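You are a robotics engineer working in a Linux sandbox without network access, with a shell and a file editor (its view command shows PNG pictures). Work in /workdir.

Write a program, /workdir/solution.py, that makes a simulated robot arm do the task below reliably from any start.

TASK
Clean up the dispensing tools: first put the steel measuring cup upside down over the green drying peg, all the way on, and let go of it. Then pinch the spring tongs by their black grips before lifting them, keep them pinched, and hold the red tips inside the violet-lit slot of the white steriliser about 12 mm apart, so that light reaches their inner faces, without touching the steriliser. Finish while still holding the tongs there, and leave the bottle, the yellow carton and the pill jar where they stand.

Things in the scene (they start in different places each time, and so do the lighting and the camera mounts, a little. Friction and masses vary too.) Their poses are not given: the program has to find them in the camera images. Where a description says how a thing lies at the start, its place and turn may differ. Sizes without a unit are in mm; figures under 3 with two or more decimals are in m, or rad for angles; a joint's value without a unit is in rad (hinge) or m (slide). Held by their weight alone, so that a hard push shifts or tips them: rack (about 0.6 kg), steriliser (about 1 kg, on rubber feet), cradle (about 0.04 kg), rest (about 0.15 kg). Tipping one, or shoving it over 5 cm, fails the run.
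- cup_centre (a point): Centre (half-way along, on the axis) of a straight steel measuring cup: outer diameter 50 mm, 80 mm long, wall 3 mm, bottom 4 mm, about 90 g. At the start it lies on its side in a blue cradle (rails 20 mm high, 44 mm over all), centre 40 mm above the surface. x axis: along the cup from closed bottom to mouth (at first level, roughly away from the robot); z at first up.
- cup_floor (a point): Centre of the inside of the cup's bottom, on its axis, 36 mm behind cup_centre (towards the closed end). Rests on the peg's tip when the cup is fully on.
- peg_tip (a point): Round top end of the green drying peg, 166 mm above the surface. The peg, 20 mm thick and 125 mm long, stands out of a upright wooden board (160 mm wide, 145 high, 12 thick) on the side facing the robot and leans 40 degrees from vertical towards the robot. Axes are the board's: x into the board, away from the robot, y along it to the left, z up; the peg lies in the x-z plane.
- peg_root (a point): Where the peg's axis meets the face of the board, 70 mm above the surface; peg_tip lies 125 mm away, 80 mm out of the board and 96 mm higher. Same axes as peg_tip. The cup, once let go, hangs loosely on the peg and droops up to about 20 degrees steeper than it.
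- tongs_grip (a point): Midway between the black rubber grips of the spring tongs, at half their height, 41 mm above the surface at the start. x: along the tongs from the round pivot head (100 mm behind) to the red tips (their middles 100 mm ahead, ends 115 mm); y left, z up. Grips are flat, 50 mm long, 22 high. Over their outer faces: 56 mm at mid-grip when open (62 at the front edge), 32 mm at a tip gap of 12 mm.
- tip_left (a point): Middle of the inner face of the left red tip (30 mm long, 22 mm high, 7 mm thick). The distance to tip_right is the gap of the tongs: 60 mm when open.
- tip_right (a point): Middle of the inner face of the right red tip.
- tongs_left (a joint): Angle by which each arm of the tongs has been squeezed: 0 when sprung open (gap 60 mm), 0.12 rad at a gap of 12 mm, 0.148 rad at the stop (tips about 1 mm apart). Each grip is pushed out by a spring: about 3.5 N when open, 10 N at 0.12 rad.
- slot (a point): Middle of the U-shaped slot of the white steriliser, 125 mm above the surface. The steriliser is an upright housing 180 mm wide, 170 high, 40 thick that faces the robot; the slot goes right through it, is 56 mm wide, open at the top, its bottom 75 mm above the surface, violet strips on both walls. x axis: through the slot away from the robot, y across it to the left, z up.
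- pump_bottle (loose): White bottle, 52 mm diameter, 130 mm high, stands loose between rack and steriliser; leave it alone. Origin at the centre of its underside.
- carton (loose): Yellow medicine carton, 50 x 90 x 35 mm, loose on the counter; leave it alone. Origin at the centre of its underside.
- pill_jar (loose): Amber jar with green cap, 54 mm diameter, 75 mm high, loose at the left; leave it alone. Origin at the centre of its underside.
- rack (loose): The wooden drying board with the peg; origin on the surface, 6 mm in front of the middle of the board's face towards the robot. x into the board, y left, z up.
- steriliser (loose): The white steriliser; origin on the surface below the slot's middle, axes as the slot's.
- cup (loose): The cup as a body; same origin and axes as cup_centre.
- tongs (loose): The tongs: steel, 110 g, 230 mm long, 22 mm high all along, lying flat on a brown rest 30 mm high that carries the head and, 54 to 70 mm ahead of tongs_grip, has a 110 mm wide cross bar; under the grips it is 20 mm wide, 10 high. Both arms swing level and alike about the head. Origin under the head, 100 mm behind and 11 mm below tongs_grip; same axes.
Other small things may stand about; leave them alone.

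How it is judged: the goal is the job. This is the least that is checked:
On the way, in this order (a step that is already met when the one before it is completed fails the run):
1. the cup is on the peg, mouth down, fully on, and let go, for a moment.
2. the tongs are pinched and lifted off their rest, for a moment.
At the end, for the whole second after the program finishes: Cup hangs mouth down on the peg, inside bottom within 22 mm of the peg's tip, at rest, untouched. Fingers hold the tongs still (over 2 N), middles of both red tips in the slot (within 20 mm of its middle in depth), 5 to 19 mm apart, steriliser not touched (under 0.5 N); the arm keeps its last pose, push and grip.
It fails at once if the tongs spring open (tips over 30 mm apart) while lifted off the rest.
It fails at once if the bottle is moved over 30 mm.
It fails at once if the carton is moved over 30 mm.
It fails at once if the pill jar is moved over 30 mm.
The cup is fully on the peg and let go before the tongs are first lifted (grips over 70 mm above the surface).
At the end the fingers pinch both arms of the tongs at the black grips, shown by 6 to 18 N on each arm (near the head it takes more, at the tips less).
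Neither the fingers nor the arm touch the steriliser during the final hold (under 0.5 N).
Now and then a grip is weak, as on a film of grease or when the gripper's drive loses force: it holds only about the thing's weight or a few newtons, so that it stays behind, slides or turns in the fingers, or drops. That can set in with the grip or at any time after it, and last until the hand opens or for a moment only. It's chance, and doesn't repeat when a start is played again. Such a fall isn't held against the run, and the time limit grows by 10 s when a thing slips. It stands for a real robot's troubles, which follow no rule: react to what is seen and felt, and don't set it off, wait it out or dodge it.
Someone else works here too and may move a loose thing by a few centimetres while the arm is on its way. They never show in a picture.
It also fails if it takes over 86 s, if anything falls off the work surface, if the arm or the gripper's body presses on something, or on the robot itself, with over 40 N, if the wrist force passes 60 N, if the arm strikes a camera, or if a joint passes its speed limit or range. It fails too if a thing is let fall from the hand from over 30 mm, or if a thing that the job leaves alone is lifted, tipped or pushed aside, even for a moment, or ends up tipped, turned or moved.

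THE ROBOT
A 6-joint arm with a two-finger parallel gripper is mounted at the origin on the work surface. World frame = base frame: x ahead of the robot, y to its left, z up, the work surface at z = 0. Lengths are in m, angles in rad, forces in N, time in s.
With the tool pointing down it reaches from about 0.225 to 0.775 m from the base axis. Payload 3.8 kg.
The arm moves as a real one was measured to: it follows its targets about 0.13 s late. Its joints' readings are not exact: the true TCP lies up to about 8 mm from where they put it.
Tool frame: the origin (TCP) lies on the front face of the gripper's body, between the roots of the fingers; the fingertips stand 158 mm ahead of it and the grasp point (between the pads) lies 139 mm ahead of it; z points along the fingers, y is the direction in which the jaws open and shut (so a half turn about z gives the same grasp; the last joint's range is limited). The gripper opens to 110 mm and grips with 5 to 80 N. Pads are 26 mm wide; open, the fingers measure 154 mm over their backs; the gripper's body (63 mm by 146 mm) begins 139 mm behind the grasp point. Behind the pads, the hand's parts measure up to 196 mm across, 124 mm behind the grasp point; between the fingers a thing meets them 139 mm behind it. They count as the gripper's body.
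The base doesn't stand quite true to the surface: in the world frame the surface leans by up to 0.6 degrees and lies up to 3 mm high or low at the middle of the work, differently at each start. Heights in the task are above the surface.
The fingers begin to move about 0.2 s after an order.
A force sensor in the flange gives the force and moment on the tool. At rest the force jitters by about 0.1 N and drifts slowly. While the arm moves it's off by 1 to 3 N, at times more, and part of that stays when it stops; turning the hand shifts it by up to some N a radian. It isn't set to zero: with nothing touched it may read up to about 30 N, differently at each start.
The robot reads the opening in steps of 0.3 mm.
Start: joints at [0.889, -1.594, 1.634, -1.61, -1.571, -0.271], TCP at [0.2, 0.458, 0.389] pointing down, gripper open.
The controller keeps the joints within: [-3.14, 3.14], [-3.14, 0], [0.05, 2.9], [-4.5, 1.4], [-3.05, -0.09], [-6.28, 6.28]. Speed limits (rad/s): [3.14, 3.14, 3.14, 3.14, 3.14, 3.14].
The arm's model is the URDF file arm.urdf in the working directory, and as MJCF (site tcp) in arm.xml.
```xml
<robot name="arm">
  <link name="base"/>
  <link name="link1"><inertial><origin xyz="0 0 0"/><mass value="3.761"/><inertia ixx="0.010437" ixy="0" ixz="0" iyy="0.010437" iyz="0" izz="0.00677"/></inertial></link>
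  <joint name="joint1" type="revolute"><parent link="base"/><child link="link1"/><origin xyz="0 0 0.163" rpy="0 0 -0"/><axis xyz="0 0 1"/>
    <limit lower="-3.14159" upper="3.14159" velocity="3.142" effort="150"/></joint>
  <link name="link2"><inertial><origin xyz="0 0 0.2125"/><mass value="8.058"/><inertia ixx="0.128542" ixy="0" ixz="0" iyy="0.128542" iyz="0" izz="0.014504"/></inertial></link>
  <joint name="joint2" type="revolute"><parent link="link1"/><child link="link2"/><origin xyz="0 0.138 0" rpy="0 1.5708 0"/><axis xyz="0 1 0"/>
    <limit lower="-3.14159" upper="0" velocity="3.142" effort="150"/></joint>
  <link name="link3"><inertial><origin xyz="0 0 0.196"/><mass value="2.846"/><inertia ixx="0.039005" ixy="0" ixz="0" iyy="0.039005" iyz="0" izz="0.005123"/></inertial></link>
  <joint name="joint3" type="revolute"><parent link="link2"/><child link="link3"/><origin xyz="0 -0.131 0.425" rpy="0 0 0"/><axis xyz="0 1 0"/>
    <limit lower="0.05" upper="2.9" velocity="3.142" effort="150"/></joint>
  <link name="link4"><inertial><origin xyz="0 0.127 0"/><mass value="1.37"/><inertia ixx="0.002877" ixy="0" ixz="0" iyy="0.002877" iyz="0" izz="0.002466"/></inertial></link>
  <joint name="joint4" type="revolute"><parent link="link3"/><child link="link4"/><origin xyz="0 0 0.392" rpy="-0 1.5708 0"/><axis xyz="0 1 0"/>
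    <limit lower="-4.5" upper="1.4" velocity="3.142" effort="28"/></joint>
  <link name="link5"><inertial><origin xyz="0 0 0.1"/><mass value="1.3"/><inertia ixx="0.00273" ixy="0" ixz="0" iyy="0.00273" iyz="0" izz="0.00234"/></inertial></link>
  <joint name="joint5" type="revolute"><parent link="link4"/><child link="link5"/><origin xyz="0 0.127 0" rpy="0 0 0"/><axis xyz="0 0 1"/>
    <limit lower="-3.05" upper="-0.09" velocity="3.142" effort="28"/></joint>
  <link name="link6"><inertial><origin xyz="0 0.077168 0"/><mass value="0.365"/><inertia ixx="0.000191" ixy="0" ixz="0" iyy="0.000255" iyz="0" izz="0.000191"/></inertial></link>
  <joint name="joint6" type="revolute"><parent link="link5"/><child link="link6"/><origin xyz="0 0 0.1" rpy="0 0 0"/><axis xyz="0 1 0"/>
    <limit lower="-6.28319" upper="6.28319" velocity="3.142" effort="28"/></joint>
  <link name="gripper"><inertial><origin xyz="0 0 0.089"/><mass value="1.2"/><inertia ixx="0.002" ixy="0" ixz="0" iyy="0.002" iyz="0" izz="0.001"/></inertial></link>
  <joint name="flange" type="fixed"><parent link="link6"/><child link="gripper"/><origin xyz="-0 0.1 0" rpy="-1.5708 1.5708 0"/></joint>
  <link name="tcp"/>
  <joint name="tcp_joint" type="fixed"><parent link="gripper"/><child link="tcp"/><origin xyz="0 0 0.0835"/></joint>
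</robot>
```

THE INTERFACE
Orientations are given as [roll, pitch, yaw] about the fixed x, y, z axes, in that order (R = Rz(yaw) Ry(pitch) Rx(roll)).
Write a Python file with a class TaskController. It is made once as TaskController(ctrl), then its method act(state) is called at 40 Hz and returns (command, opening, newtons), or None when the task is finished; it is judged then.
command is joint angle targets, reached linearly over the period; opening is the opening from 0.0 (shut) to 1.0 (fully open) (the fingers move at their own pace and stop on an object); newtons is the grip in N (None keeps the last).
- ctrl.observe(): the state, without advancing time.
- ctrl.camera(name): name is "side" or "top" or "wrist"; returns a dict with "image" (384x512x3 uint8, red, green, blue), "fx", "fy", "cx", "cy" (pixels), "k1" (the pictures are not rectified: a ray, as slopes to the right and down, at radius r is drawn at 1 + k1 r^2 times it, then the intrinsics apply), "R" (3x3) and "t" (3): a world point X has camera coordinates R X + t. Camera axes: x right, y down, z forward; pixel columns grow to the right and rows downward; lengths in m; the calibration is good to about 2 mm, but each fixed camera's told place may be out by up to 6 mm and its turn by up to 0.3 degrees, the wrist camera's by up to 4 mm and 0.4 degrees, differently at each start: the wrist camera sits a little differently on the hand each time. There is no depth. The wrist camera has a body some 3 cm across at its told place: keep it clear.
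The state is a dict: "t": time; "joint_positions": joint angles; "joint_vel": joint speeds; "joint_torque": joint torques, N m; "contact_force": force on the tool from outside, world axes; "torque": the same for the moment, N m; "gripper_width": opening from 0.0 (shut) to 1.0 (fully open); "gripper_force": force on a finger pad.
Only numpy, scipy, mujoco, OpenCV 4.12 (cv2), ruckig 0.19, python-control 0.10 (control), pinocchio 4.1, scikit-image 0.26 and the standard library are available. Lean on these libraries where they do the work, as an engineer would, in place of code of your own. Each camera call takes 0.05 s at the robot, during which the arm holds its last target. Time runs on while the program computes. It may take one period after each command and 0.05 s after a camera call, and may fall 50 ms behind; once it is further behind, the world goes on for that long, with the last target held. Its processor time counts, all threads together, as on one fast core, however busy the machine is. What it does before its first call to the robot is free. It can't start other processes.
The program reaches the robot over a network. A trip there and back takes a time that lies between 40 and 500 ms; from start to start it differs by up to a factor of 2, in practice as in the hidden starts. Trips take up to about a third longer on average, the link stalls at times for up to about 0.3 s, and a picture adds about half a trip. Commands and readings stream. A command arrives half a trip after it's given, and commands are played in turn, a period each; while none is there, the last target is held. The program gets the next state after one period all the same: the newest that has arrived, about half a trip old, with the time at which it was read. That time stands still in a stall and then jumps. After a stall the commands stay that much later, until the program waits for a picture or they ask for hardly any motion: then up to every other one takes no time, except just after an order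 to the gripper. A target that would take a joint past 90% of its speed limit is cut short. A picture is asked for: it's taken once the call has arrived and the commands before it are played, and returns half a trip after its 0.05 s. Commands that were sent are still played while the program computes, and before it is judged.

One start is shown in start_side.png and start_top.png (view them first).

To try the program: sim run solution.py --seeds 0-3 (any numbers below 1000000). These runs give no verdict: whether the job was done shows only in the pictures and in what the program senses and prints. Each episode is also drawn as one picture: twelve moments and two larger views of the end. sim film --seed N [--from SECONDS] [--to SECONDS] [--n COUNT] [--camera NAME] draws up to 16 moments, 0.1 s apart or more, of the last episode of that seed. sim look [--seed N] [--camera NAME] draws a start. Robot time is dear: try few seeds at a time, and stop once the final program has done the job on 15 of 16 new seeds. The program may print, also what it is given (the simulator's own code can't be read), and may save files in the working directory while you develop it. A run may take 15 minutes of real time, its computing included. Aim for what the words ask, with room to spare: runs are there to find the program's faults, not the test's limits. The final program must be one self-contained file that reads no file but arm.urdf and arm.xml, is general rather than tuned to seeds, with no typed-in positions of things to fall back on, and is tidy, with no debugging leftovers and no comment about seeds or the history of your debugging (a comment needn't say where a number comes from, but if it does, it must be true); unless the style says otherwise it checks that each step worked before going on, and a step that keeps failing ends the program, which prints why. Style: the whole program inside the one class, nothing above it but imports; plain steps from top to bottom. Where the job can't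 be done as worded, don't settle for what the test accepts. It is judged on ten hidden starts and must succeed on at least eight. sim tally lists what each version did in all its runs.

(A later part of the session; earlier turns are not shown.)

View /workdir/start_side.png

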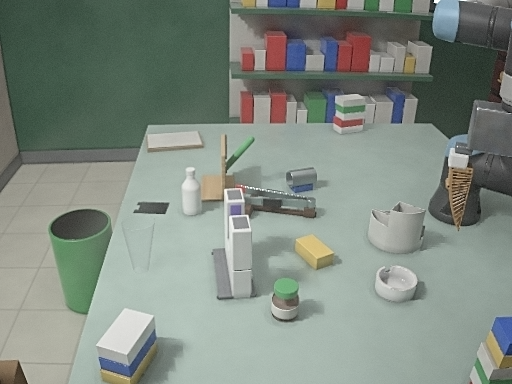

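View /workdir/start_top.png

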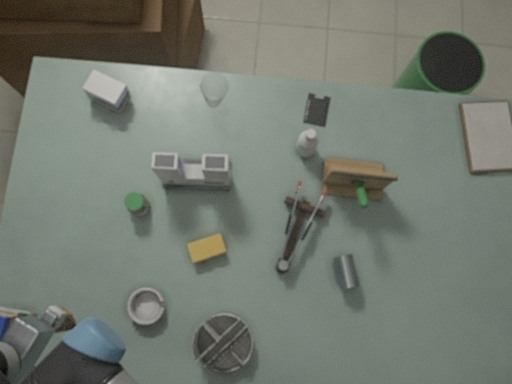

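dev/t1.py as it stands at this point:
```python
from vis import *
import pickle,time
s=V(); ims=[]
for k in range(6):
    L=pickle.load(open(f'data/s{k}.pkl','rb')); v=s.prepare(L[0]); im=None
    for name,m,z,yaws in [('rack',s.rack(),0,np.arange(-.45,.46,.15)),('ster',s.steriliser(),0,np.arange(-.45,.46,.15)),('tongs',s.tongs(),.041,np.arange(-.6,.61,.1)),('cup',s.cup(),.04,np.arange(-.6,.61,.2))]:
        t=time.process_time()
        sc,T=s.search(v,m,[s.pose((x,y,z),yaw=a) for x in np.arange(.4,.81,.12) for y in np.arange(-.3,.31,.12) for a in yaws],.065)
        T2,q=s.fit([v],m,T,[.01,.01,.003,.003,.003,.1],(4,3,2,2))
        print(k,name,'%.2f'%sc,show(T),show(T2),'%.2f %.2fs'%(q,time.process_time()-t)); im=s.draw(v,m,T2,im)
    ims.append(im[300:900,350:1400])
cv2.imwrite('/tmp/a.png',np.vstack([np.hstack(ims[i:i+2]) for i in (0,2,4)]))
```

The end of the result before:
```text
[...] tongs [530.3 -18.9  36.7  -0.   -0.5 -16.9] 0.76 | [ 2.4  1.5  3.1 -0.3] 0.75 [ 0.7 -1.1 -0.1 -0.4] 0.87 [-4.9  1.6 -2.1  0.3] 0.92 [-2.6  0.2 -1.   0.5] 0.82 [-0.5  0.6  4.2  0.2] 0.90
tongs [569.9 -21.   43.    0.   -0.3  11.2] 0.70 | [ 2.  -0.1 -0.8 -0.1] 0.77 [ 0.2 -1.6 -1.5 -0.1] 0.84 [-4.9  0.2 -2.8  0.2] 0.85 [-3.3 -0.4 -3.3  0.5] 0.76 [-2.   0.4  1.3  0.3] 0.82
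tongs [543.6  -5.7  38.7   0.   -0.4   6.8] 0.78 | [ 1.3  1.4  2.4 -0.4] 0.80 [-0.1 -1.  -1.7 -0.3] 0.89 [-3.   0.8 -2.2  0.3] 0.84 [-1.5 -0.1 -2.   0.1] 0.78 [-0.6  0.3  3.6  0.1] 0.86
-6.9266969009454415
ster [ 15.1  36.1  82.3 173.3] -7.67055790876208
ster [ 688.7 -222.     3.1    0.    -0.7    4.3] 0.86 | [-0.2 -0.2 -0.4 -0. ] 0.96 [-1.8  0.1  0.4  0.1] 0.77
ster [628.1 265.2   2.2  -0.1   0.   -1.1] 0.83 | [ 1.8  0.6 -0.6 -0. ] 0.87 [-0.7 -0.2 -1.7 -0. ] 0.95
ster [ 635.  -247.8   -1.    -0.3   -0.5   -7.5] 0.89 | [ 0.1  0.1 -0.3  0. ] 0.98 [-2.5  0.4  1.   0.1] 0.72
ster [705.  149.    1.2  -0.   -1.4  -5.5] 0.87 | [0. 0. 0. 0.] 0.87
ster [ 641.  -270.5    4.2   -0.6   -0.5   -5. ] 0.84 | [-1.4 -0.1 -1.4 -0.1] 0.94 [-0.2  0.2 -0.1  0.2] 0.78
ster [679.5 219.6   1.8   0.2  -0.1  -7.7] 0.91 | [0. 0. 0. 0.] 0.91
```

```bash
cd /workdir; cat > solution.py <<'E'
import itertools

import cv2
import mujoco
import numpy as np
from scipy.interpolate import CubicSpline
from scipy.spatial import cKDTree
from scipy.spatial.transform import Rotation


class TaskController:
    """Hangs the cup on the peg, then holds the pinched tongs in the steriliser.

    Poses are 4x4 matrices in metres. The hand's pose is that of the grasp point. A model is a
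    list of (colour, vertices) of convex parts, given in mm; a thing is found by matching the
    outline of its model to a picture. The steps are generators that yield one command a period.
    """

    RATE = 40
    FULL_OPENING = 0.110
    TRAVEL_HEIGHT = 0.25
    CUP_WIDTH, CUP_FORCE = 0.050, 30
    PINCH_WIDTH, PINCH_FORCE = 0.032, 17
    TIP_GAP = 0.012
    TRIES = 4

    def __init__(self, ctrl):
        cv2.setNumThreads(1)
        self.ctrl = ctrl
        self.arm = mujoco.MjModel.from_xml_path("arm.xml")
        self.arm_data = mujoco.MjData(self.arm)
        self.opening, self.force = self.FULL_OPENING, self.CUP_FORCE
        self.camera_fix = np.eye(4)
        self.steps = self.job()

    def act(self, state):
        self.state = state
        try:
            return next(self.steps, None)
        except RuntimeError as reason:
            self.say(f"giving up: {reason}")
            return None

    def say(self, text):
        print(f"{self.state['t']:5.1f} s  {text}")

    # ---------------------------------------------------------------- the job

    def job(self):
        self.q = np.array(self.state["joint_positions"])
        self.lookout = self.hand_pose()
        self.calibrate_wrist_camera()
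        self.survey()

        for _ in range(self.TRIES):
            if (yield from self.pick_cup()) and (yield from self.hang_cup()):
                break
            raise RuntimeError("cup")
        self.say("the cup hangs on the peg")

        for _ in range(self.TRIES):
            if (yield from self.pick_tongs()) and (yield from self.hold_tongs_in_slot()):
                break
            raise RuntimeError("tongs")
        self.say("the tips are in the slot: done")

    def survey(self):
        view = self.picture("top")
        turns = np.arange(-0.45, 0.46, 0.15)
        self.rack = self.find(view, "rack", self.rack_model(), self.grid(0, turns), 0.065)
        self.steriliser = self.find(view, "steriliser", self.steriliser_model(), self.grid(0, turns), 0.065)
        self.cup = self.find(view, "cup", self.cup_model(), self.grid(0.04, turns), 0.065)
        self.tongs = self.find(view, "tongs", self.tongs_model(), self.tongs_guesses(view, 0.041), 0.01)

    def pick_cup(self):
        grasp = self.grasp_pose(np.radians(30))
        self.opening = 0.095
        yield from self.travel(self.cup @ grasp @ self.pose(z=-0.11))
        for back in (0.11, 0.06):
            yield from self.move(self.cup @ grasp @ self.pose(z=-back))
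            view = yield from self.look()
            self.cup = self.track(view, "cup", self.cup_model(), self.cup)
        yield from self.move(self.cup @ grasp @ self.pose(z=-0.06))
        yield from self.move(self.cup @ grasp, 0.1)
        yield from self.grip(0, self.CUP_FORCE)
        self.held = np.linalg.inv(grasp)
        yield from self.move(self.cup @ grasp @ self.pose(z=-0.11), 0.2)
        view = yield from self.look()
        self.held = self.cup_in_hand(view)
        return True

    def cup_on_peg(self, short):
        return self.rack @ self.pose(z=0.070, pitch=np.radians(50)) @ self.pose(x=-0.125 + 0.036 - short)

    def cup_in_hand(self, view):
        hand = view["hand"]
        guesses = [hand @ self.held @ self.pose(pitch=a) for a in (-0.15, 0, 0.15)]
        T = self.locate(view, "cup in hand", self.cup_model(), guesses, 0.005, (0.005, 0.001, 0.005, 0.001, 0.1, 0.01))
        return self.held

    def hang_cup(self):
        yield from self.travel(self.cup_on_peg(0.135) @ np.linalg.inv(self.held))
        for short in (0.135, 0.095, 0.003):
            yield from self.move(self.cup_on_peg(short) @ np.linalg.inv(self.held), 0.1)
            view = yield from self.look()
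            self.cup_in_hand(view)
            self.hide(view, self.cup_model(), view["hand"] @ self.held)
            self.rack = self.track(view, "rack", self.rack_model(), self.rack)
        yield from self.grip(0.085, self.CUP_FORCE)
        yield from self.move(self.hand_pose() @ self.pose(z=-0.10), 0.2)
        view = yield from self.look()
        return True

    def pick_tongs(self):
        grasp = self.grasp_pose(np.radians(15))
        self.opening = 0.095
        yield from self.travel(self.tongs @ grasp @ self.pose(z=-0.11))
        for back in (0.11, 0.055):
            yield from self.move(self.tongs @ grasp @ self.pose(z=-back))
            view = yield from self.look()
            self.tongs = self.track(view, "tongs", self.tongs_model(), self.tongs)
        yield from self.move(self.tongs @ grasp @ self.pose(z=-0.055))
        yield from self.move(self.tongs @ grasp, 0.1)
        yield from self.grip(self.PINCH_WIDTH, self.PINCH_FORCE)
        self.held = np.linalg.inv(grasp)
        view = yield from self.look()
        self.tongs_in_hand(view)
        yield from self.move(self.tongs @ grasp @ self.pose(z=-0.11), 0.2)
        view = yield from self.look()
        self.tongs_in_hand(view)
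        return True

    def tongs_in_hand(self, view):
        guesses = [view["hand"] @ self.held @ self.pose(pitch=a) for a in (-0.15, 0, 0.15)]
        self.locate(view, "tongs in hand", self.tongs_model(0.12), guesses, 0.005, (0.005, 0.001, 0.005, 0.01, 0.1, 0.02))

    def hold_tongs_in_slot(self):
        at = lambda z: self.steriliser @ self.pose(x=-0.1, z=z) @ np.linalg.inv(self.held)
        yield from self.travel(at(0.23))
        for z in (0.23, 0.195, 0.125):
            yield from self.move(at(z), 0.12)
            view = yield from self.look()
            self.tongs_in_hand(view)
            self.steriliser = self.track(view, "steriliser", self.steriliser_model(), self.steriliser)
        return True

    def grasp_pose(self, tilt):
        """The hand in a thing's frame: from above, leaning back by tilt, camera towards the thing's front."""
        return self.pose(pitch=np.pi - tilt)

    # ---------------------------------------------------------------- moving

    def hand_pose(self, q=None):
        self.arm_data.qpos[:] = self.q if q is None else q
        mujoco.mj_kinematics(self.arm, self.arm_data)
        T = np.eye(4)
        T[:3, :3] = self.arm_data.site_xmat[0].reshape(3, 3)
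        T[:3, 3] = self.arm_data.site_xpos[0] + 0.139 * T[:3, 2]
        return T

    def joints_for(self, goal, q):
        """Inverse kinematics from the guess q; None if the pose is out of reach."""
        J = np.zeros((6, 6))
        low, high = self.arm.jnt_range.T
        for _ in range(60):
            T = self.hand_pose(q)
            error = np.r_[goal[:3, 3] - T[:3, 3], cv2.Rodrigues(goal[:3, :3] @ T[:3, :3].T)[0].ravel()]
            if np.abs(error).max() < 1e-4:
                return q if np.all((q > low + 0.05) & (q < high - 0.05)) else None
            mujoco.mj_comPos(self.arm, self.arm_data)
            mujoco.mj_jac(self.arm, self.arm_data, J[:3], J[3:], T[:3, 3].copy(), self.arm.site_bodyid[0])
            step = np.linalg.solve(J.T @ J + 1e-5 * np.eye(6), J.T @ error)
            q = q + step * min(1, 0.3 / np.abs(step).max())
        return None

    def command(self):
        return self.q, self.opening / self.FULL_OPENING, self.force

    def wait(self, seconds):
        for _ in range(round(seconds * self.RATE)):
            yield self.command()

    def move(self, goal, speed=0.45):
        """Straight line to goal, with speed as its peak."""
        start = self.hand_pose()
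        shift = goal[:3, 3] - start[:3, 3]
        turn = Rotation.from_matrix(start[:3, :3].T @ goal[:3, :3]).as_rotvec()
        distance, angle = np.linalg.norm(shift), np.linalg.norm(turn)
        if distance < 3e-4 and angle < 2e-3:
            return
        knots = np.linspace(0, 1, 3 + int(distance / 0.03 + angle / 0.2))
        path = [self.q]
        for u in knots[1:]:
            T = self.nudge(start, np.r_[0, 0, 0, u * turn])
            T[:3, 3] += u * shift
            path.append(self.joints_for(T, path[-1]))
            if path[-1] is None:
                raise RuntimeError(f"the arm cannot reach {np.round(T[:3, 3], 3)}")
        spline = CubicSpline(knots, path)
        joint_rate = np.abs(spline(knots, 1)).max()
        seconds = max(1.875 * distance / speed, 1.875 * joint_rate / 1.8, np.sqrt(5.8 * distance / 1.5), 0.3)
        for u in np.linspace(0, 1, int(seconds * self.RATE) + 1)[1:]:
            self.q = spline(u ** 3 * (10 - 15 * u + 6 * u * u))
            yield self.command()

    def travel(self, goal):
        """Up, across above everything on the counter, and down to goal."""
        for T in (self.hand_pose(), goal.copy()):
            T[2, 3] = max(T[2, 3], self.TRAVEL_HEIGHT)
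            yield from self.move(T)
        yield from self.move(goal)

    def width(self):
        return self.state["gripper_width"] * self.FULL_OPENING

    def grip(self, opening, force):
        """Orders the fingers and waits until they have moved and stand still again."""
        yield from self.wait(0.15)
        self.opening, self.force = opening, force
        before = last = self.width()
        start = since = self.state["t"]
        while self.state["t"] - start < 3.0:
            yield self.command()
            if abs(self.width() - last) > 0.0005:
                last, since = self.width(), self.state["t"]
            if self.state["t"] - since > 0.2 and (abs(last - before) > 0.002 or abs(last - opening) < 0.002):
                break

    # ---------------------------------------------------------------- models

    @staticmethod
    def pose(x=0.0, y=0.0, z=0.0, pitch=0.0, yaw=0.0):
        T = np.eye(4)
        T[:3, :3] = Rotation.from_euler("yz", [pitch, yaw]).as_matrix()
        T[:3, 3] = x, y, z
        return T

    @staticmethod
    def nudge(T, delta):
        """T moved by a shift and a rotation vector in its own axes."""
        D = np.eye(4)
        D[:3, :3] = cv2.Rodrigues(np.float64(delta[3:]))[0]
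        D[:3, 3] = delta[:3]
        return T @ D

    @staticmethod
    def apply(T, points):
        return np.asarray(points) @ T[:3, :3].T + T[:3, 3]

    @staticmethod
    def box(xs, ys, zs):
        return np.array(list(itertools.product(xs, ys, zs))) / 1000

    @staticmethod
    def rings(*sections):
        """Circles (x, radius) around the x axis."""
        a = np.linspace(0, 2 * np.pi, 24, endpoint=False)
        return np.vstack([np.c_[np.full(24, x), r * np.cos(a), r * np.sin(a)] for x, r in sections]) / 1000

    def fingers_model(self, width):
        y = 500 * width + 0.4
        wedge = np.vstack([self.box((-13, 13), (y,), (18,)), self.box((-13, 13), (y, y + 55), (-109,))])
        return [("finger", wedge), ("finger", wedge * [1, -1, 1])]

    def cup_model(self):
        return [("steel", self.rings((-40, 25), (40, 25)))]

    def rack_model(self):
        peg = self.rings((12, 9.5), *[(115 + 9.5 * np.sin(a), 9.5 * np.cos(a)) for a in np.linspace(0, 1.5, 5)])
        return [("green", self.apply(self.pose(z=0.070, pitch=np.radians(-130)), peg)),
                ("wood", self.box((0, 12), (-78.5, 78.5), (0, 145))),
                ("wood", self.box((-22, 76.5), (-79.5, 79.5), (0, 10)))]

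    def steriliser_model(self):
        parts = [("grey", self.box((-20, 20), (-90, 90), (0, 75)))]
        for side in (1, -1):
            parts.append(("grey", self.box((-20, 20), (28 * side, 90 * side), (0, 170))))
            parts.append(("panel", self.box((-15, 15), (36 * side, 82.3 * side), (173,))))
        return parts

    def tongs_model(self, squeeze=0.0):
        parts = [("head", self.apply(self.pose(x=-0.1, pitch=np.pi / 2), self.rings((-11.5, 11.6))))]
        for side in (1, -1):
            arm = self.pose(x=-0.1, yaw=side * (0.12 - squeeze))
            parts.append(("red", self.apply(arm, self.box((185.5, 214.5), (6.5 * side, 13 * side), (-11, 11)))))
            parts.append(("black", self.apply(arm, self.box((75, 124), (10 * side, 16 * side), (11,)))))
        return parts

    # ---------------------------------------------------------------- seeing

    def look(self):
        """Lets the arm come to rest and takes a wrist picture with the hand masked out."""
        yield from self.wait(0.2)
        view = self.picture("wrist")
        view["hand"] = self.hand_pose()
        view["T"] = self.camera_fix @ view["T"]
        self.hide(view, self.fingers_model(self.width()), view["hand"])
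        self.hide(view, [("body", self.box((-33, 33), (-98, 98), (-150, -137)))], view["hand"])
        return view

    def picture(self, name):
        """A camera picture with, for each colour, a soft mask and a map whose steps are that colour's edges."""
        view = dict(self.ctrl.camera(name))
        self.state = self.ctrl.observe()
        view["T"] = np.vstack([np.c_[view["R"], view["t"]], [0, 0, 0, 1]])

        # Colours are taken relative to the pale green counter, which removes the light's tint.
        rgb = view["image"].astype(np.float32) + 1
        sample = rgb[::6, ::6].reshape(-1, 3)
        r, g, b = (sample / sample.mean(1, keepdims=True)).T
        counter = (abs(g - (r + b) / 2 - 0.1) < 0.06) & (abs(r - b) < 0.1) & (sample[:, 1] > 70)
        r, g, b = cv2.split(rgb / np.median(sample[counter] if counter.sum() > 100 else sample, axis=0))
        light = (r + g + b) / 3
        soft = cv2.GaussianBlur(light, (0, 0), 1.2) + 0.03
        green, warm = g - (r + b) / 2, r - b
        greenness, warmth = green / soft, warm / soft

        def ramp(x, zero, one):
            return np.clip((x - zero) / (one - zero), 0, 1)

        grey = ramp(greenness, -0.01, -0.045) * ramp(abs(warmth), 0.2, 0.1) * ramp(light, 0.25, 0.45)
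        view["mask"] = {
            "green": ramp(greenness, 0.08, 0.2) * ramp(warmth, 0.35, 0.25),
            "wood": ramp(warmth, 0.1, 0.25) * ramp(greenness, 0.04, 0) * ramp(light, 0.35, 0.55),
            "red": ramp(greenness, -0.08, -0.16) * ramp(warmth, 0.08, 0.2) * ramp(light, 0.25, 0.4),
            "black": ramp(light, 0.7, 0.35),
            "panel": grey * ramp(light / cv2.blur(light, (15, 15)), 1.15, 0.9),
            "grey": grey, "steel": grey, "head": grey * ramp(light, 0.5, 0.8)}
        view["edge"] = {
            "green": 4 * green - light / 2, "wood": 3 * warm, "red": 3 * (r - g), "black": -1.5 * light,
            "panel": -2 * light, "grey": -8 * greenness, "steel": grey / 2, "head": 2 * light,
            "finger": 1.2 * warm - 1.5 * light}
        view["light"] = light
        view["free"] = np.ones(light.shape, np.uint8)
        return view

    def calibrate_wrist_camera(self):
        """Finds how the camera sits on the hand from where it sees the fingers."""
        view = self.picture("wrist")
        hand, fingers = self.hand_pose(), self.fingers_model(self.width())
        view["free"][int(self.project(view, self.apply(hand, [[0.013, 0, -0.012]]))[0, 1]):] = 0
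        seen, quality = self.fit(view, fingers, hand, (0.0025,) * 3 + (0.004,) * 3, (7, 5, 4, 3, 2, 2))
        if quality > 0.5:
            self.camera_fix = view["T"] @ seen @ np.linalg.inv(view["T"] @ hand)

    def project(self, view, points):
        X = self.apply(view["T"], points)
        xy = X[:, :2] / np.maximum(X[:, 2:], 0.01)
        bend = 1 + view["k1"] * np.minimum((xy ** 2).sum(1, keepdims=True), 1.5)
        return xy * bend * [view["fx"], view["fy"]] + [view["cx"], view["cy"]]

    def unproject(self, view, pixel, z):
        """The point at height z that is seen at pixel."""
        K = np.array([[view["fx"], 0, view["cx"]], [0, view["fy"], view["cy"]], [0, 0, 1]])
        xy = cv2.undistortPoints(np.float64([[pixel]]), K, np.array([view["k1"], 0, 0, 0]))[0, 0]
        camera = np.linalg.inv(view["T"])
        ray = camera[:3, :3] @ [*xy, 1]
        return camera[:3, 3] + ray * (z - camera[2, 3]) / ray[2]

    def hide(self, view, model, T):
        """Marks the pixels covered by a model as saying nothing about other things."""
        for _, vertices in model:
            hull = cv2.convexHull(np.int32(self.project(view, self.apply(T, vertices))))
            cv2.fillConvexPoly(view["free"], hull, 0)
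            cv2.polylines(view["free"], [hull], True, 0, 7)

    def grid(self, z, turns):
        """Guesses that cover the arm's reach."""
        return [self.pose(x, y, z, yaw=a) for x in np.arange(0.36, 0.8, 0.12)
                for y in np.arange(-0.3, 0.31, 0.12) for a in turns]

    def tongs_guesses(self, view, z):
        """A guess for each pair of red spots that lie as far apart as the open tips."""
        red = np.uint8(view["mask"]["red"] > 0.35) * view["free"]
        spots = [self.unproject(view, c, z) for c in cv2.connectedComponentsWithStats(red)[3][1:]]
        guesses = []
        for left, right in itertools.permutations(spots, 2):
            dx, dy, _ = left - right
            if 0.055 < np.hypot(dx, dy) < 0.08:
                for turn in (-0.06, -0.03, 0, 0.03, 0.06):
                    tips = self.pose(*(left + right) / 2, yaw=np.arctan2(-dx, dy) + turn)
                    guesses.append(tips @ self.pose(x=-0.098))
        return guesses

    def match(self, view, model, guess, reach):
        """Slides the model's colour pattern level within reach of guess; returns the best score and pose."""
        origin = self.project(view, guess[None, :3, 3])[0]
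        corners = [self.project(view, self.apply(guess, vertices)) for _, vertices in model]
        low = np.floor(np.vstack(corners).min(0)).astype(int) - 6
        size = np.ceil(np.vstack(corners).max(0)).astype(int) + 7 - low
        if size.max() > 1000:
            return 0.0, guess
        slide = int(reach * view["fx"] / self.apply(view["T"], guess[:3, 3])[2]) + 1
        stamps = {}
        for (colour, _), pixels in zip(model, corners):
            stamp = stamps.setdefault(colour, np.zeros(size[::-1], np.uint8))
            cv2.fillConvexPoly(stamp, cv2.convexHull(np.int32((pixels - low) * 16)), 1, shift=4)

        def crop(image):
            shift = np.float32([[1, 0, slide - low[0]], [0, 1, slide - low[1]]])
            return cv2.warpAffine(image, shift, tuple(size + 2 * slide), flags=cv2.INTER_NEAREST)

        score, free = 0, crop(view["free"])
        for colour, stamp in stamps.items():
            halo = cv2.dilate(stamp, np.ones((9, 9), np.uint8)) - stamp
            kernel = np.float32(stamp / max(stamp.sum(), 1) - halo / max(halo.sum(), 1))
            area = np.where(free, crop(view["mask"][colour]), np.float32(0.3))
            score = score + cv2.matchTemplate(area, kernel, cv2.TM_CCORR) / len(stamps)
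        _, best, _, at = cv2.minMaxLoc(score)
        found = guess.copy()
        found[:3, 3] = self.unproject(view, origin + at - slide, guess[2, 3])
        return best, found

    def outline(self, view, model, T):
        """Visible outline of each part: colour, model points, their pixels and outward normals."""
        corners = [np.float32(self.project(view, self.apply(T, vertices))) for _, vertices in model]
        hulls = [cv2.convexHull(pixels, returnPoints=False)[:, 0] for pixels in corners]
        for i, (colour, vertices) in enumerate(model):
            loop = np.r_[hulls[i], hulls[i][0]]
            sides = np.diff(corners[i][loop], axis=0)
            lengths = np.linalg.norm(sides, axis=1) + 1e-9
            ends = np.r_[0, np.cumsum(lengths)]
            along = np.arange(1, ends[-1], max(2.5, ends[-1] / 150))
            j = np.searchsorted(ends, along) - 1
            part = ((along - ends[j]) / lengths[j])[:, None]
            points = vertices[loop[j]] * (1 - part) + vertices[loop[j + 1]] * part
            normals = sides[j, ::-1] * [1, -1] / lengths[j, None]
            pixels = self.project(view, self.apply(T, points))
            seen = np.all((pixels > 4) & (pixels < np.array(view["free"].shape[::-1]) - 5), axis=1)
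            seen[seen] = view["free"][np.int32(pixels[seen, 1]), np.int32(pixels[seen, 0])] > 0
            for k, (other, _) in enumerate(model):
                if k != i and other == colour:
                    polygon = corners[k][hulls[k]]
                    edge, to = np.roll(polygon, -1, 0) - polygon, (pixels + normals)[:, None] - polygon
                    seen &= ~np.all(edge[:, 0] * to[..., 1] > edge[:, 1] * to[..., 0], axis=1)
            if seen.any():
                yield colour, points[seen], pixels[seen], normals[seen]

    def edges(self, view, model, T, window):
        """Rows of model point, normal, distance to the picture's edge (pixels) and that edge's strength."""
        steps = np.arange(-window - 1.5, window + 1.6, 0.5)
        offsets = steps[2:-2]
        rows = [np.zeros((0, 7))]
        for colour, points, pixels, normals in self.outline(view, model, T):
            lines = np.float32(pixels[:, None] + steps[:, None] * normals[:, None])

            def drop(image):
                profile = cv2.remap(image, lines, None, cv2.INTER_LINEAR, borderMode=cv2.BORDER_REPLICATE)
                return profile[:, :-4] - profile[:, 4:]

            slope = drop(view["edge"][colour])
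            if colour in ("steel", "grey"):
                slope += 0.4 * np.tanh(abs(drop(view["light"])) / 0.15)
            peak = np.argmax((slope * np.exp(-0.5 * (offsets / window) ** 2))[:, 1:-1], axis=1) + 1
            a, b, c = (slope[np.arange(len(peak)), peak + k] for k in (-1, 0, 1))
            offset = offsets[peak] + 0.5 * np.clip((a - c) / np.minimum(2 * (a - 2 * b + c), -1e-6), -1, 1)
            rows.append(np.c_[points, normals, offset, np.clip((b - 0.06) / 0.2, 0, 1)])
        return np.vstack(rows)

    def fit(self, view, model, guess, spread, windows=(6, 4, 3, 2, 2)):
        """Pulls the outline onto the picture's edges; spread is how far each of the six freedoms may stray.

        Returns the pose and the share of the outline that lies on an edge.
        """
        spread, x = np.array(spread), np.zeros(6)
        for window in windows:
            T = self.nudge(guess, x * spread)
            points, normals, offset, strength = np.split(self.edges(view, model, T, window), [3, 5, 6], axis=1)
            offset, strength = offset.ravel(), strength.ravel()
            pixels = self.project(view, self.apply(T, points))
            moved = [self.project(view, self.apply(self.nudge(guess, (x + 0.01 * e) * spread), points))
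                     for e in np.eye(6)]
            J = np.column_stack([((p - pixels) * normals).sum(1) / 0.01 for p in moved])
            step = np.zeros(6)
            for _ in range(4):
                weight = 0.25 * strength / (1 + (3 * (offset - J @ step) / window) ** 2)
                step = np.linalg.solve(J.T @ (J * weight[:, None]) + np.eye(6), J.T @ (weight * offset) - x)
            x += step
        return self.nudge(guess, x * spread), strength[abs(offset - J @ step) < 1.3].sum() / max(len(offset), 30)

    def locate(self, view, name, model, guesses, reach, spread):
        """The best of the guesses after matching and fitting, with its colour score and edge quality."""
        matches = sorted((self.match(view, model, T, reach) for T in guesses), key=lambda m: -m[0])
        results = [(*self.fit(view, model, T, spread), score) for score, T in matches[:3]]
        return max(results, key=lambda r: r[1] * r[2], default=(None, 0, 0))

    def find(self, view, name, model, guesses, reach):
        T, quality, score = self.locate(view, name, model, guesses, reach, (0.01, 0.01, 0.001, 1e-4, 1e-4, 0.1))
        return T

    def track(self, view, name, model, T):
        guesses = [T @ self.pose(yaw=a) for a in (-0.16, -0.08, 0, 0.08, 0.16)]
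        T, quality, score = self.locate(view, name, model, guesses, 0.05, (0.01, 0.01, 0.004, 1e-4, 1e-4, 0.1))
        return T
E
cat > dev/wrap.txt <<'E'

import pickle, time
Base = TaskController
class TaskController(Base):
    def __init__(s, ctrl):
        s.pics=[]; s.fits=[]; s.trace=[]
        class C:
            def observe(_): return ctrl.observe()
            def camera(_, n):
                c=ctrl.camera(n); s.pics.append(dict(c, name=n, q=s.q.copy(), st=ctrl.observe())); return c
        Base.__init__(s, C())
    def locate(s, view, name, model, guesses, reach, spread, *a, **k):
        t=time.process_time(); r=Base.locate(s, view, name, model, guesses, reach, spread, *a, **k)
        s.fits.append(dict(pic=len(s.pics)-1, name=name, model=model, guesses=guesses, reach=reach, spread=spread, r=r, T=view['T'], hand=view.get('hand'), free=np.packbits(view['free']), held=getattr(s,'held',None), cpu=time.process_time()-t))
        return r
    def act(s, st):
        try: r=Base.act(s, st)
        except Exception:
            import traceback; print(traceback.format_exc()); r=None
        s.trace.append(np.r_[st['t'], st['gripper_width']*110, st['gripper_force'], st['contact_force'], s.opening*1000, st['joint_positions'], s.q])
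        if r is None:
            key='%.5f'%abs([p for p in s.pics if p['name']=='top'][0]['t'][0])
            pickle.dump(dict(pics=s.pics, fits=s.fits, trace=np.array(s.trace), fix=s.camera_fix), open(f'dev/data/run_{key}.pkl','wb')); print('KEY', key)
        return r
E
cat > dev/go.sh <<'E'
cd /workdir; cat solution.py dev/wrap.txt > dev/logged.py
sim run dev/logged.py --seeds $1 > /tmp/out.txt 2>&1; grep -v KEY /tmp/out.txt
awk '/^seed [0-9]+:/{s=$2; sub(":","",s)} /KEY/{system("mv dev/data/run_"$2".pkl dev/data/r"s".pkl")}' /tmp/out.txt
E
cat > dev/view.py <<'E'
import sys,os,pickle,numpy as np,cv2
os.chdir('/workdir'); sys.path.insert(0,'.'); sys.dont_write_bytecode=True
from solution import TaskController, Rotation
np.set_printoptions(precision=1,suppress=True,linewidth=200)
def show(T): return np.r_[T[:3,3]*1000,Rotation.from_matrix(T[:3,:3]).as_euler('xyz',degrees=True)]
class C:
    def camera(s,n): return s.p
    def observe(s): return s.p['st']
c=C(); s=TaskController(c)
def load(k): return pickle.load(open(f'dev/data/r{k}.pkl','rb'))
def getview(D,f):
    c.p=D['pics'][f['pic']]; s.q=c.p['q']; v=s.picture(c.p['name']); v['T']=f['T']; v['hand']=f['hand']; v['free']=np.unpackbits(f['free']).reshape(384,512); return v
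def draw(v,model,T,im,z=1,col=(0,255,255)):
    for _,P,q,n in s.outline(v,model,T):
        for p in q[::1 if z>1 else 2]:
            x,y=np.int32(np.round((p+.5)*z-.5)); im[y:y+1+(z>1),x:x+1+(z>1)]=col
def tile(ims,n):
    ims=list(ims)
    while len(ims)%n: ims.append(ims[0]*0)
    return np.vstack([np.hstack(ims[i:i+n]) for i in range(0,len(ims),n)])
if __name__=='__main__':
    D=load(sys.argv[1]); sel=[int(a) for a in sys.argv[2:]]; z=2 if sel else 1
    ims=[cv2.resize(p['image'][...,::-1],None,fx=z,fy=z,interpolation=cv2.INTER_CUBIC) for p in D['pics']]
    for f in D['fits']:
        T,q,sc=f['r'][:3]; p=D['pics'][f['pic']]
        if T is None: print(f['pic'],f['name'],None); continue
        rel=show(np.linalg.inv(f['hand']@f['held'])@T) if 'hand' in f['name'] else show(T)
        print(f['pic'],'t%.1f w%.1f F%.1f'%(p['st']['t'],p['st']['gripper_width']*110,p['st']['gripper_force']),f['name'],rel,'q%.2f s%.2f cpu%.2f'%(q,sc,f['cpu']))
        draw(getview(D,f),f['model'],T,ims[f['pic']],z)
    for i,im in enumerate(ims): cv2.putText(im,'%d t=%.1f'%(i,D['pics'][i]['st']['t']),(5,375*z),0,.6,(255,255,255),1)
    cv2.imwrite('/tmp/a.png',tile([ims[i] for i in sel],2) if sel else tile(ims[1:],4))
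E
bash dev/go.sh 0; python dev/view.py 0
```

View /tmp/a.png

```text
seed 0: ran (37.88 s, 5.98 s of it while the program computed)
  peaks (forces smoothed over 0.04 s; joint_speed as a share of its limit): {'wrist_N': 3.2, 'joint_speed': 0.53}
  printed:
     21.8 s  the cup hangs on the peg
     36.4 s  the tips are in the slot: done
seed 0 drawn, picture: /workdir/pics/film_9_0.png
1 run
1 t0.5 w110.0 F0.0 rack [627.8 241.5   0.    0.    0.   -0.9] q0.93 s0.68 cpu0.59
1 t0.5 w110.0 F0.0 steriliser [ 689.1 -218.3   -0.1    0.    -0.     3.8] q0.97 s0.65 cpu0.57
1 t0.5 w110.0 F0.0 cup [501.1 171.6  40.   -0.   -0.    8. ] q0.65 s0.66 cpu0.11
1 t0.5 w110.0 F0.0 tongs [537.7 -44.1  41.    0.   -0.  -23.7] q0.82 s0.44 cpu8.54
2 t8.6 w95.0 F0.0 cup [500.  174.8  42.   -0.    0.    8.8] q0.84 s0.69 cpu0.02
3 t9.4 w95.0 F0.0 cup [500.8 175.1  40.7  -0.   -0.    9. ] q0.87 s0.70 cpu0.02
4 t13.3 w47.7 F30.0 cup in hand [-2.9 -0.1  2.8  0.   5.1  0.4] q0.87 s0.45 cpu0.02
5 t15.9 w47.7 F30.0 cup in hand [-1.9  0.6  0.2  0.  -4.2 -0.1] q0.95 s0.35 cpu0.02
5 t15.9 w47.7 F30.0 rack [626.9 239.9   1.6   0.    0.    0. ] q0.91 s0.52 cpu0.08
6 t17.2 w47.7 F30.0 cup in hand [-1.5  1.  -0.6  0.  -5.8 -0.2] q0.94 s0.35 cpu0.02
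6 t17.2 w47.7 F30.0 rack [629.6 238.6   8.4   0.    0.   -0. ] q0.71 s0.57 cpu0.07
7 t19.4 w47.7 F30.0 cup in hand [-4.  -0.   4.3  0.   4.7  0.2] q0.99 s0.35 cpu0.02
7 t19.4 w47.7 F30.0 rack [628.3 238.8   5.1   0.    0.    0.3] q0.75 s0.45 cpu0.11
9 t25.7 w95.0 F0.0 tongs [539.1 -49.6  45.8   0.   -0.  -23.4] q0.81 s0.55 cpu0.06
10 t26.7 w95.0 F0.0 tongs [538.9 -49.8  46.9   0.   -0.  -23.5] q0.85 s0.44 cpu0.07
11 t29.6 w32.3 F9.5 tongs in hand [-6.8 -0.1  0.4  0.1 -6.5 -0.6] q0.70 s0.24 cpu0.06
12 t31.1 w32.3 F9.3 tongs in hand [-6.5 -0.1 -0.2  0.2 -6.3 -0.5] q0.72 s0.25 cpu0.06
13 t33.5 w32.3 F9.3 tongs in hand [-2.9  0.1  2.6  0.   0.8 -0.1] q0.73 s0.27 cpu0.05
13 t33.5 w32.3 F9.3 steriliser [ 686.  -222.9    2.     0.    -0.     4.4] q0.80 s0.59 cpu0.07
14 t34.6 w32.3 F9.3 tongs in hand [-2.9  0.1  1.3  0.   0.7  0.1] q0.73 s0.27 cpu0.08
14 t34.6 w32.3 F9.3 steriliser [ 685.8 -222.8    2.4    0.    -0.     4.4] q0.75 s0.64 cpu0.11
15 t36.4 w32.3 F9.3 tongs in hand [-7.6 -0.   2.6  0.2 -5.8 -0.6] q0.72 s0.26 cpu0.06
15 t36.4 w32.3 F9.3 steriliser [ 685.4 -222.6    3.3    0.    -0.     4.4] q0.73 s0.62 cpu0.10
```

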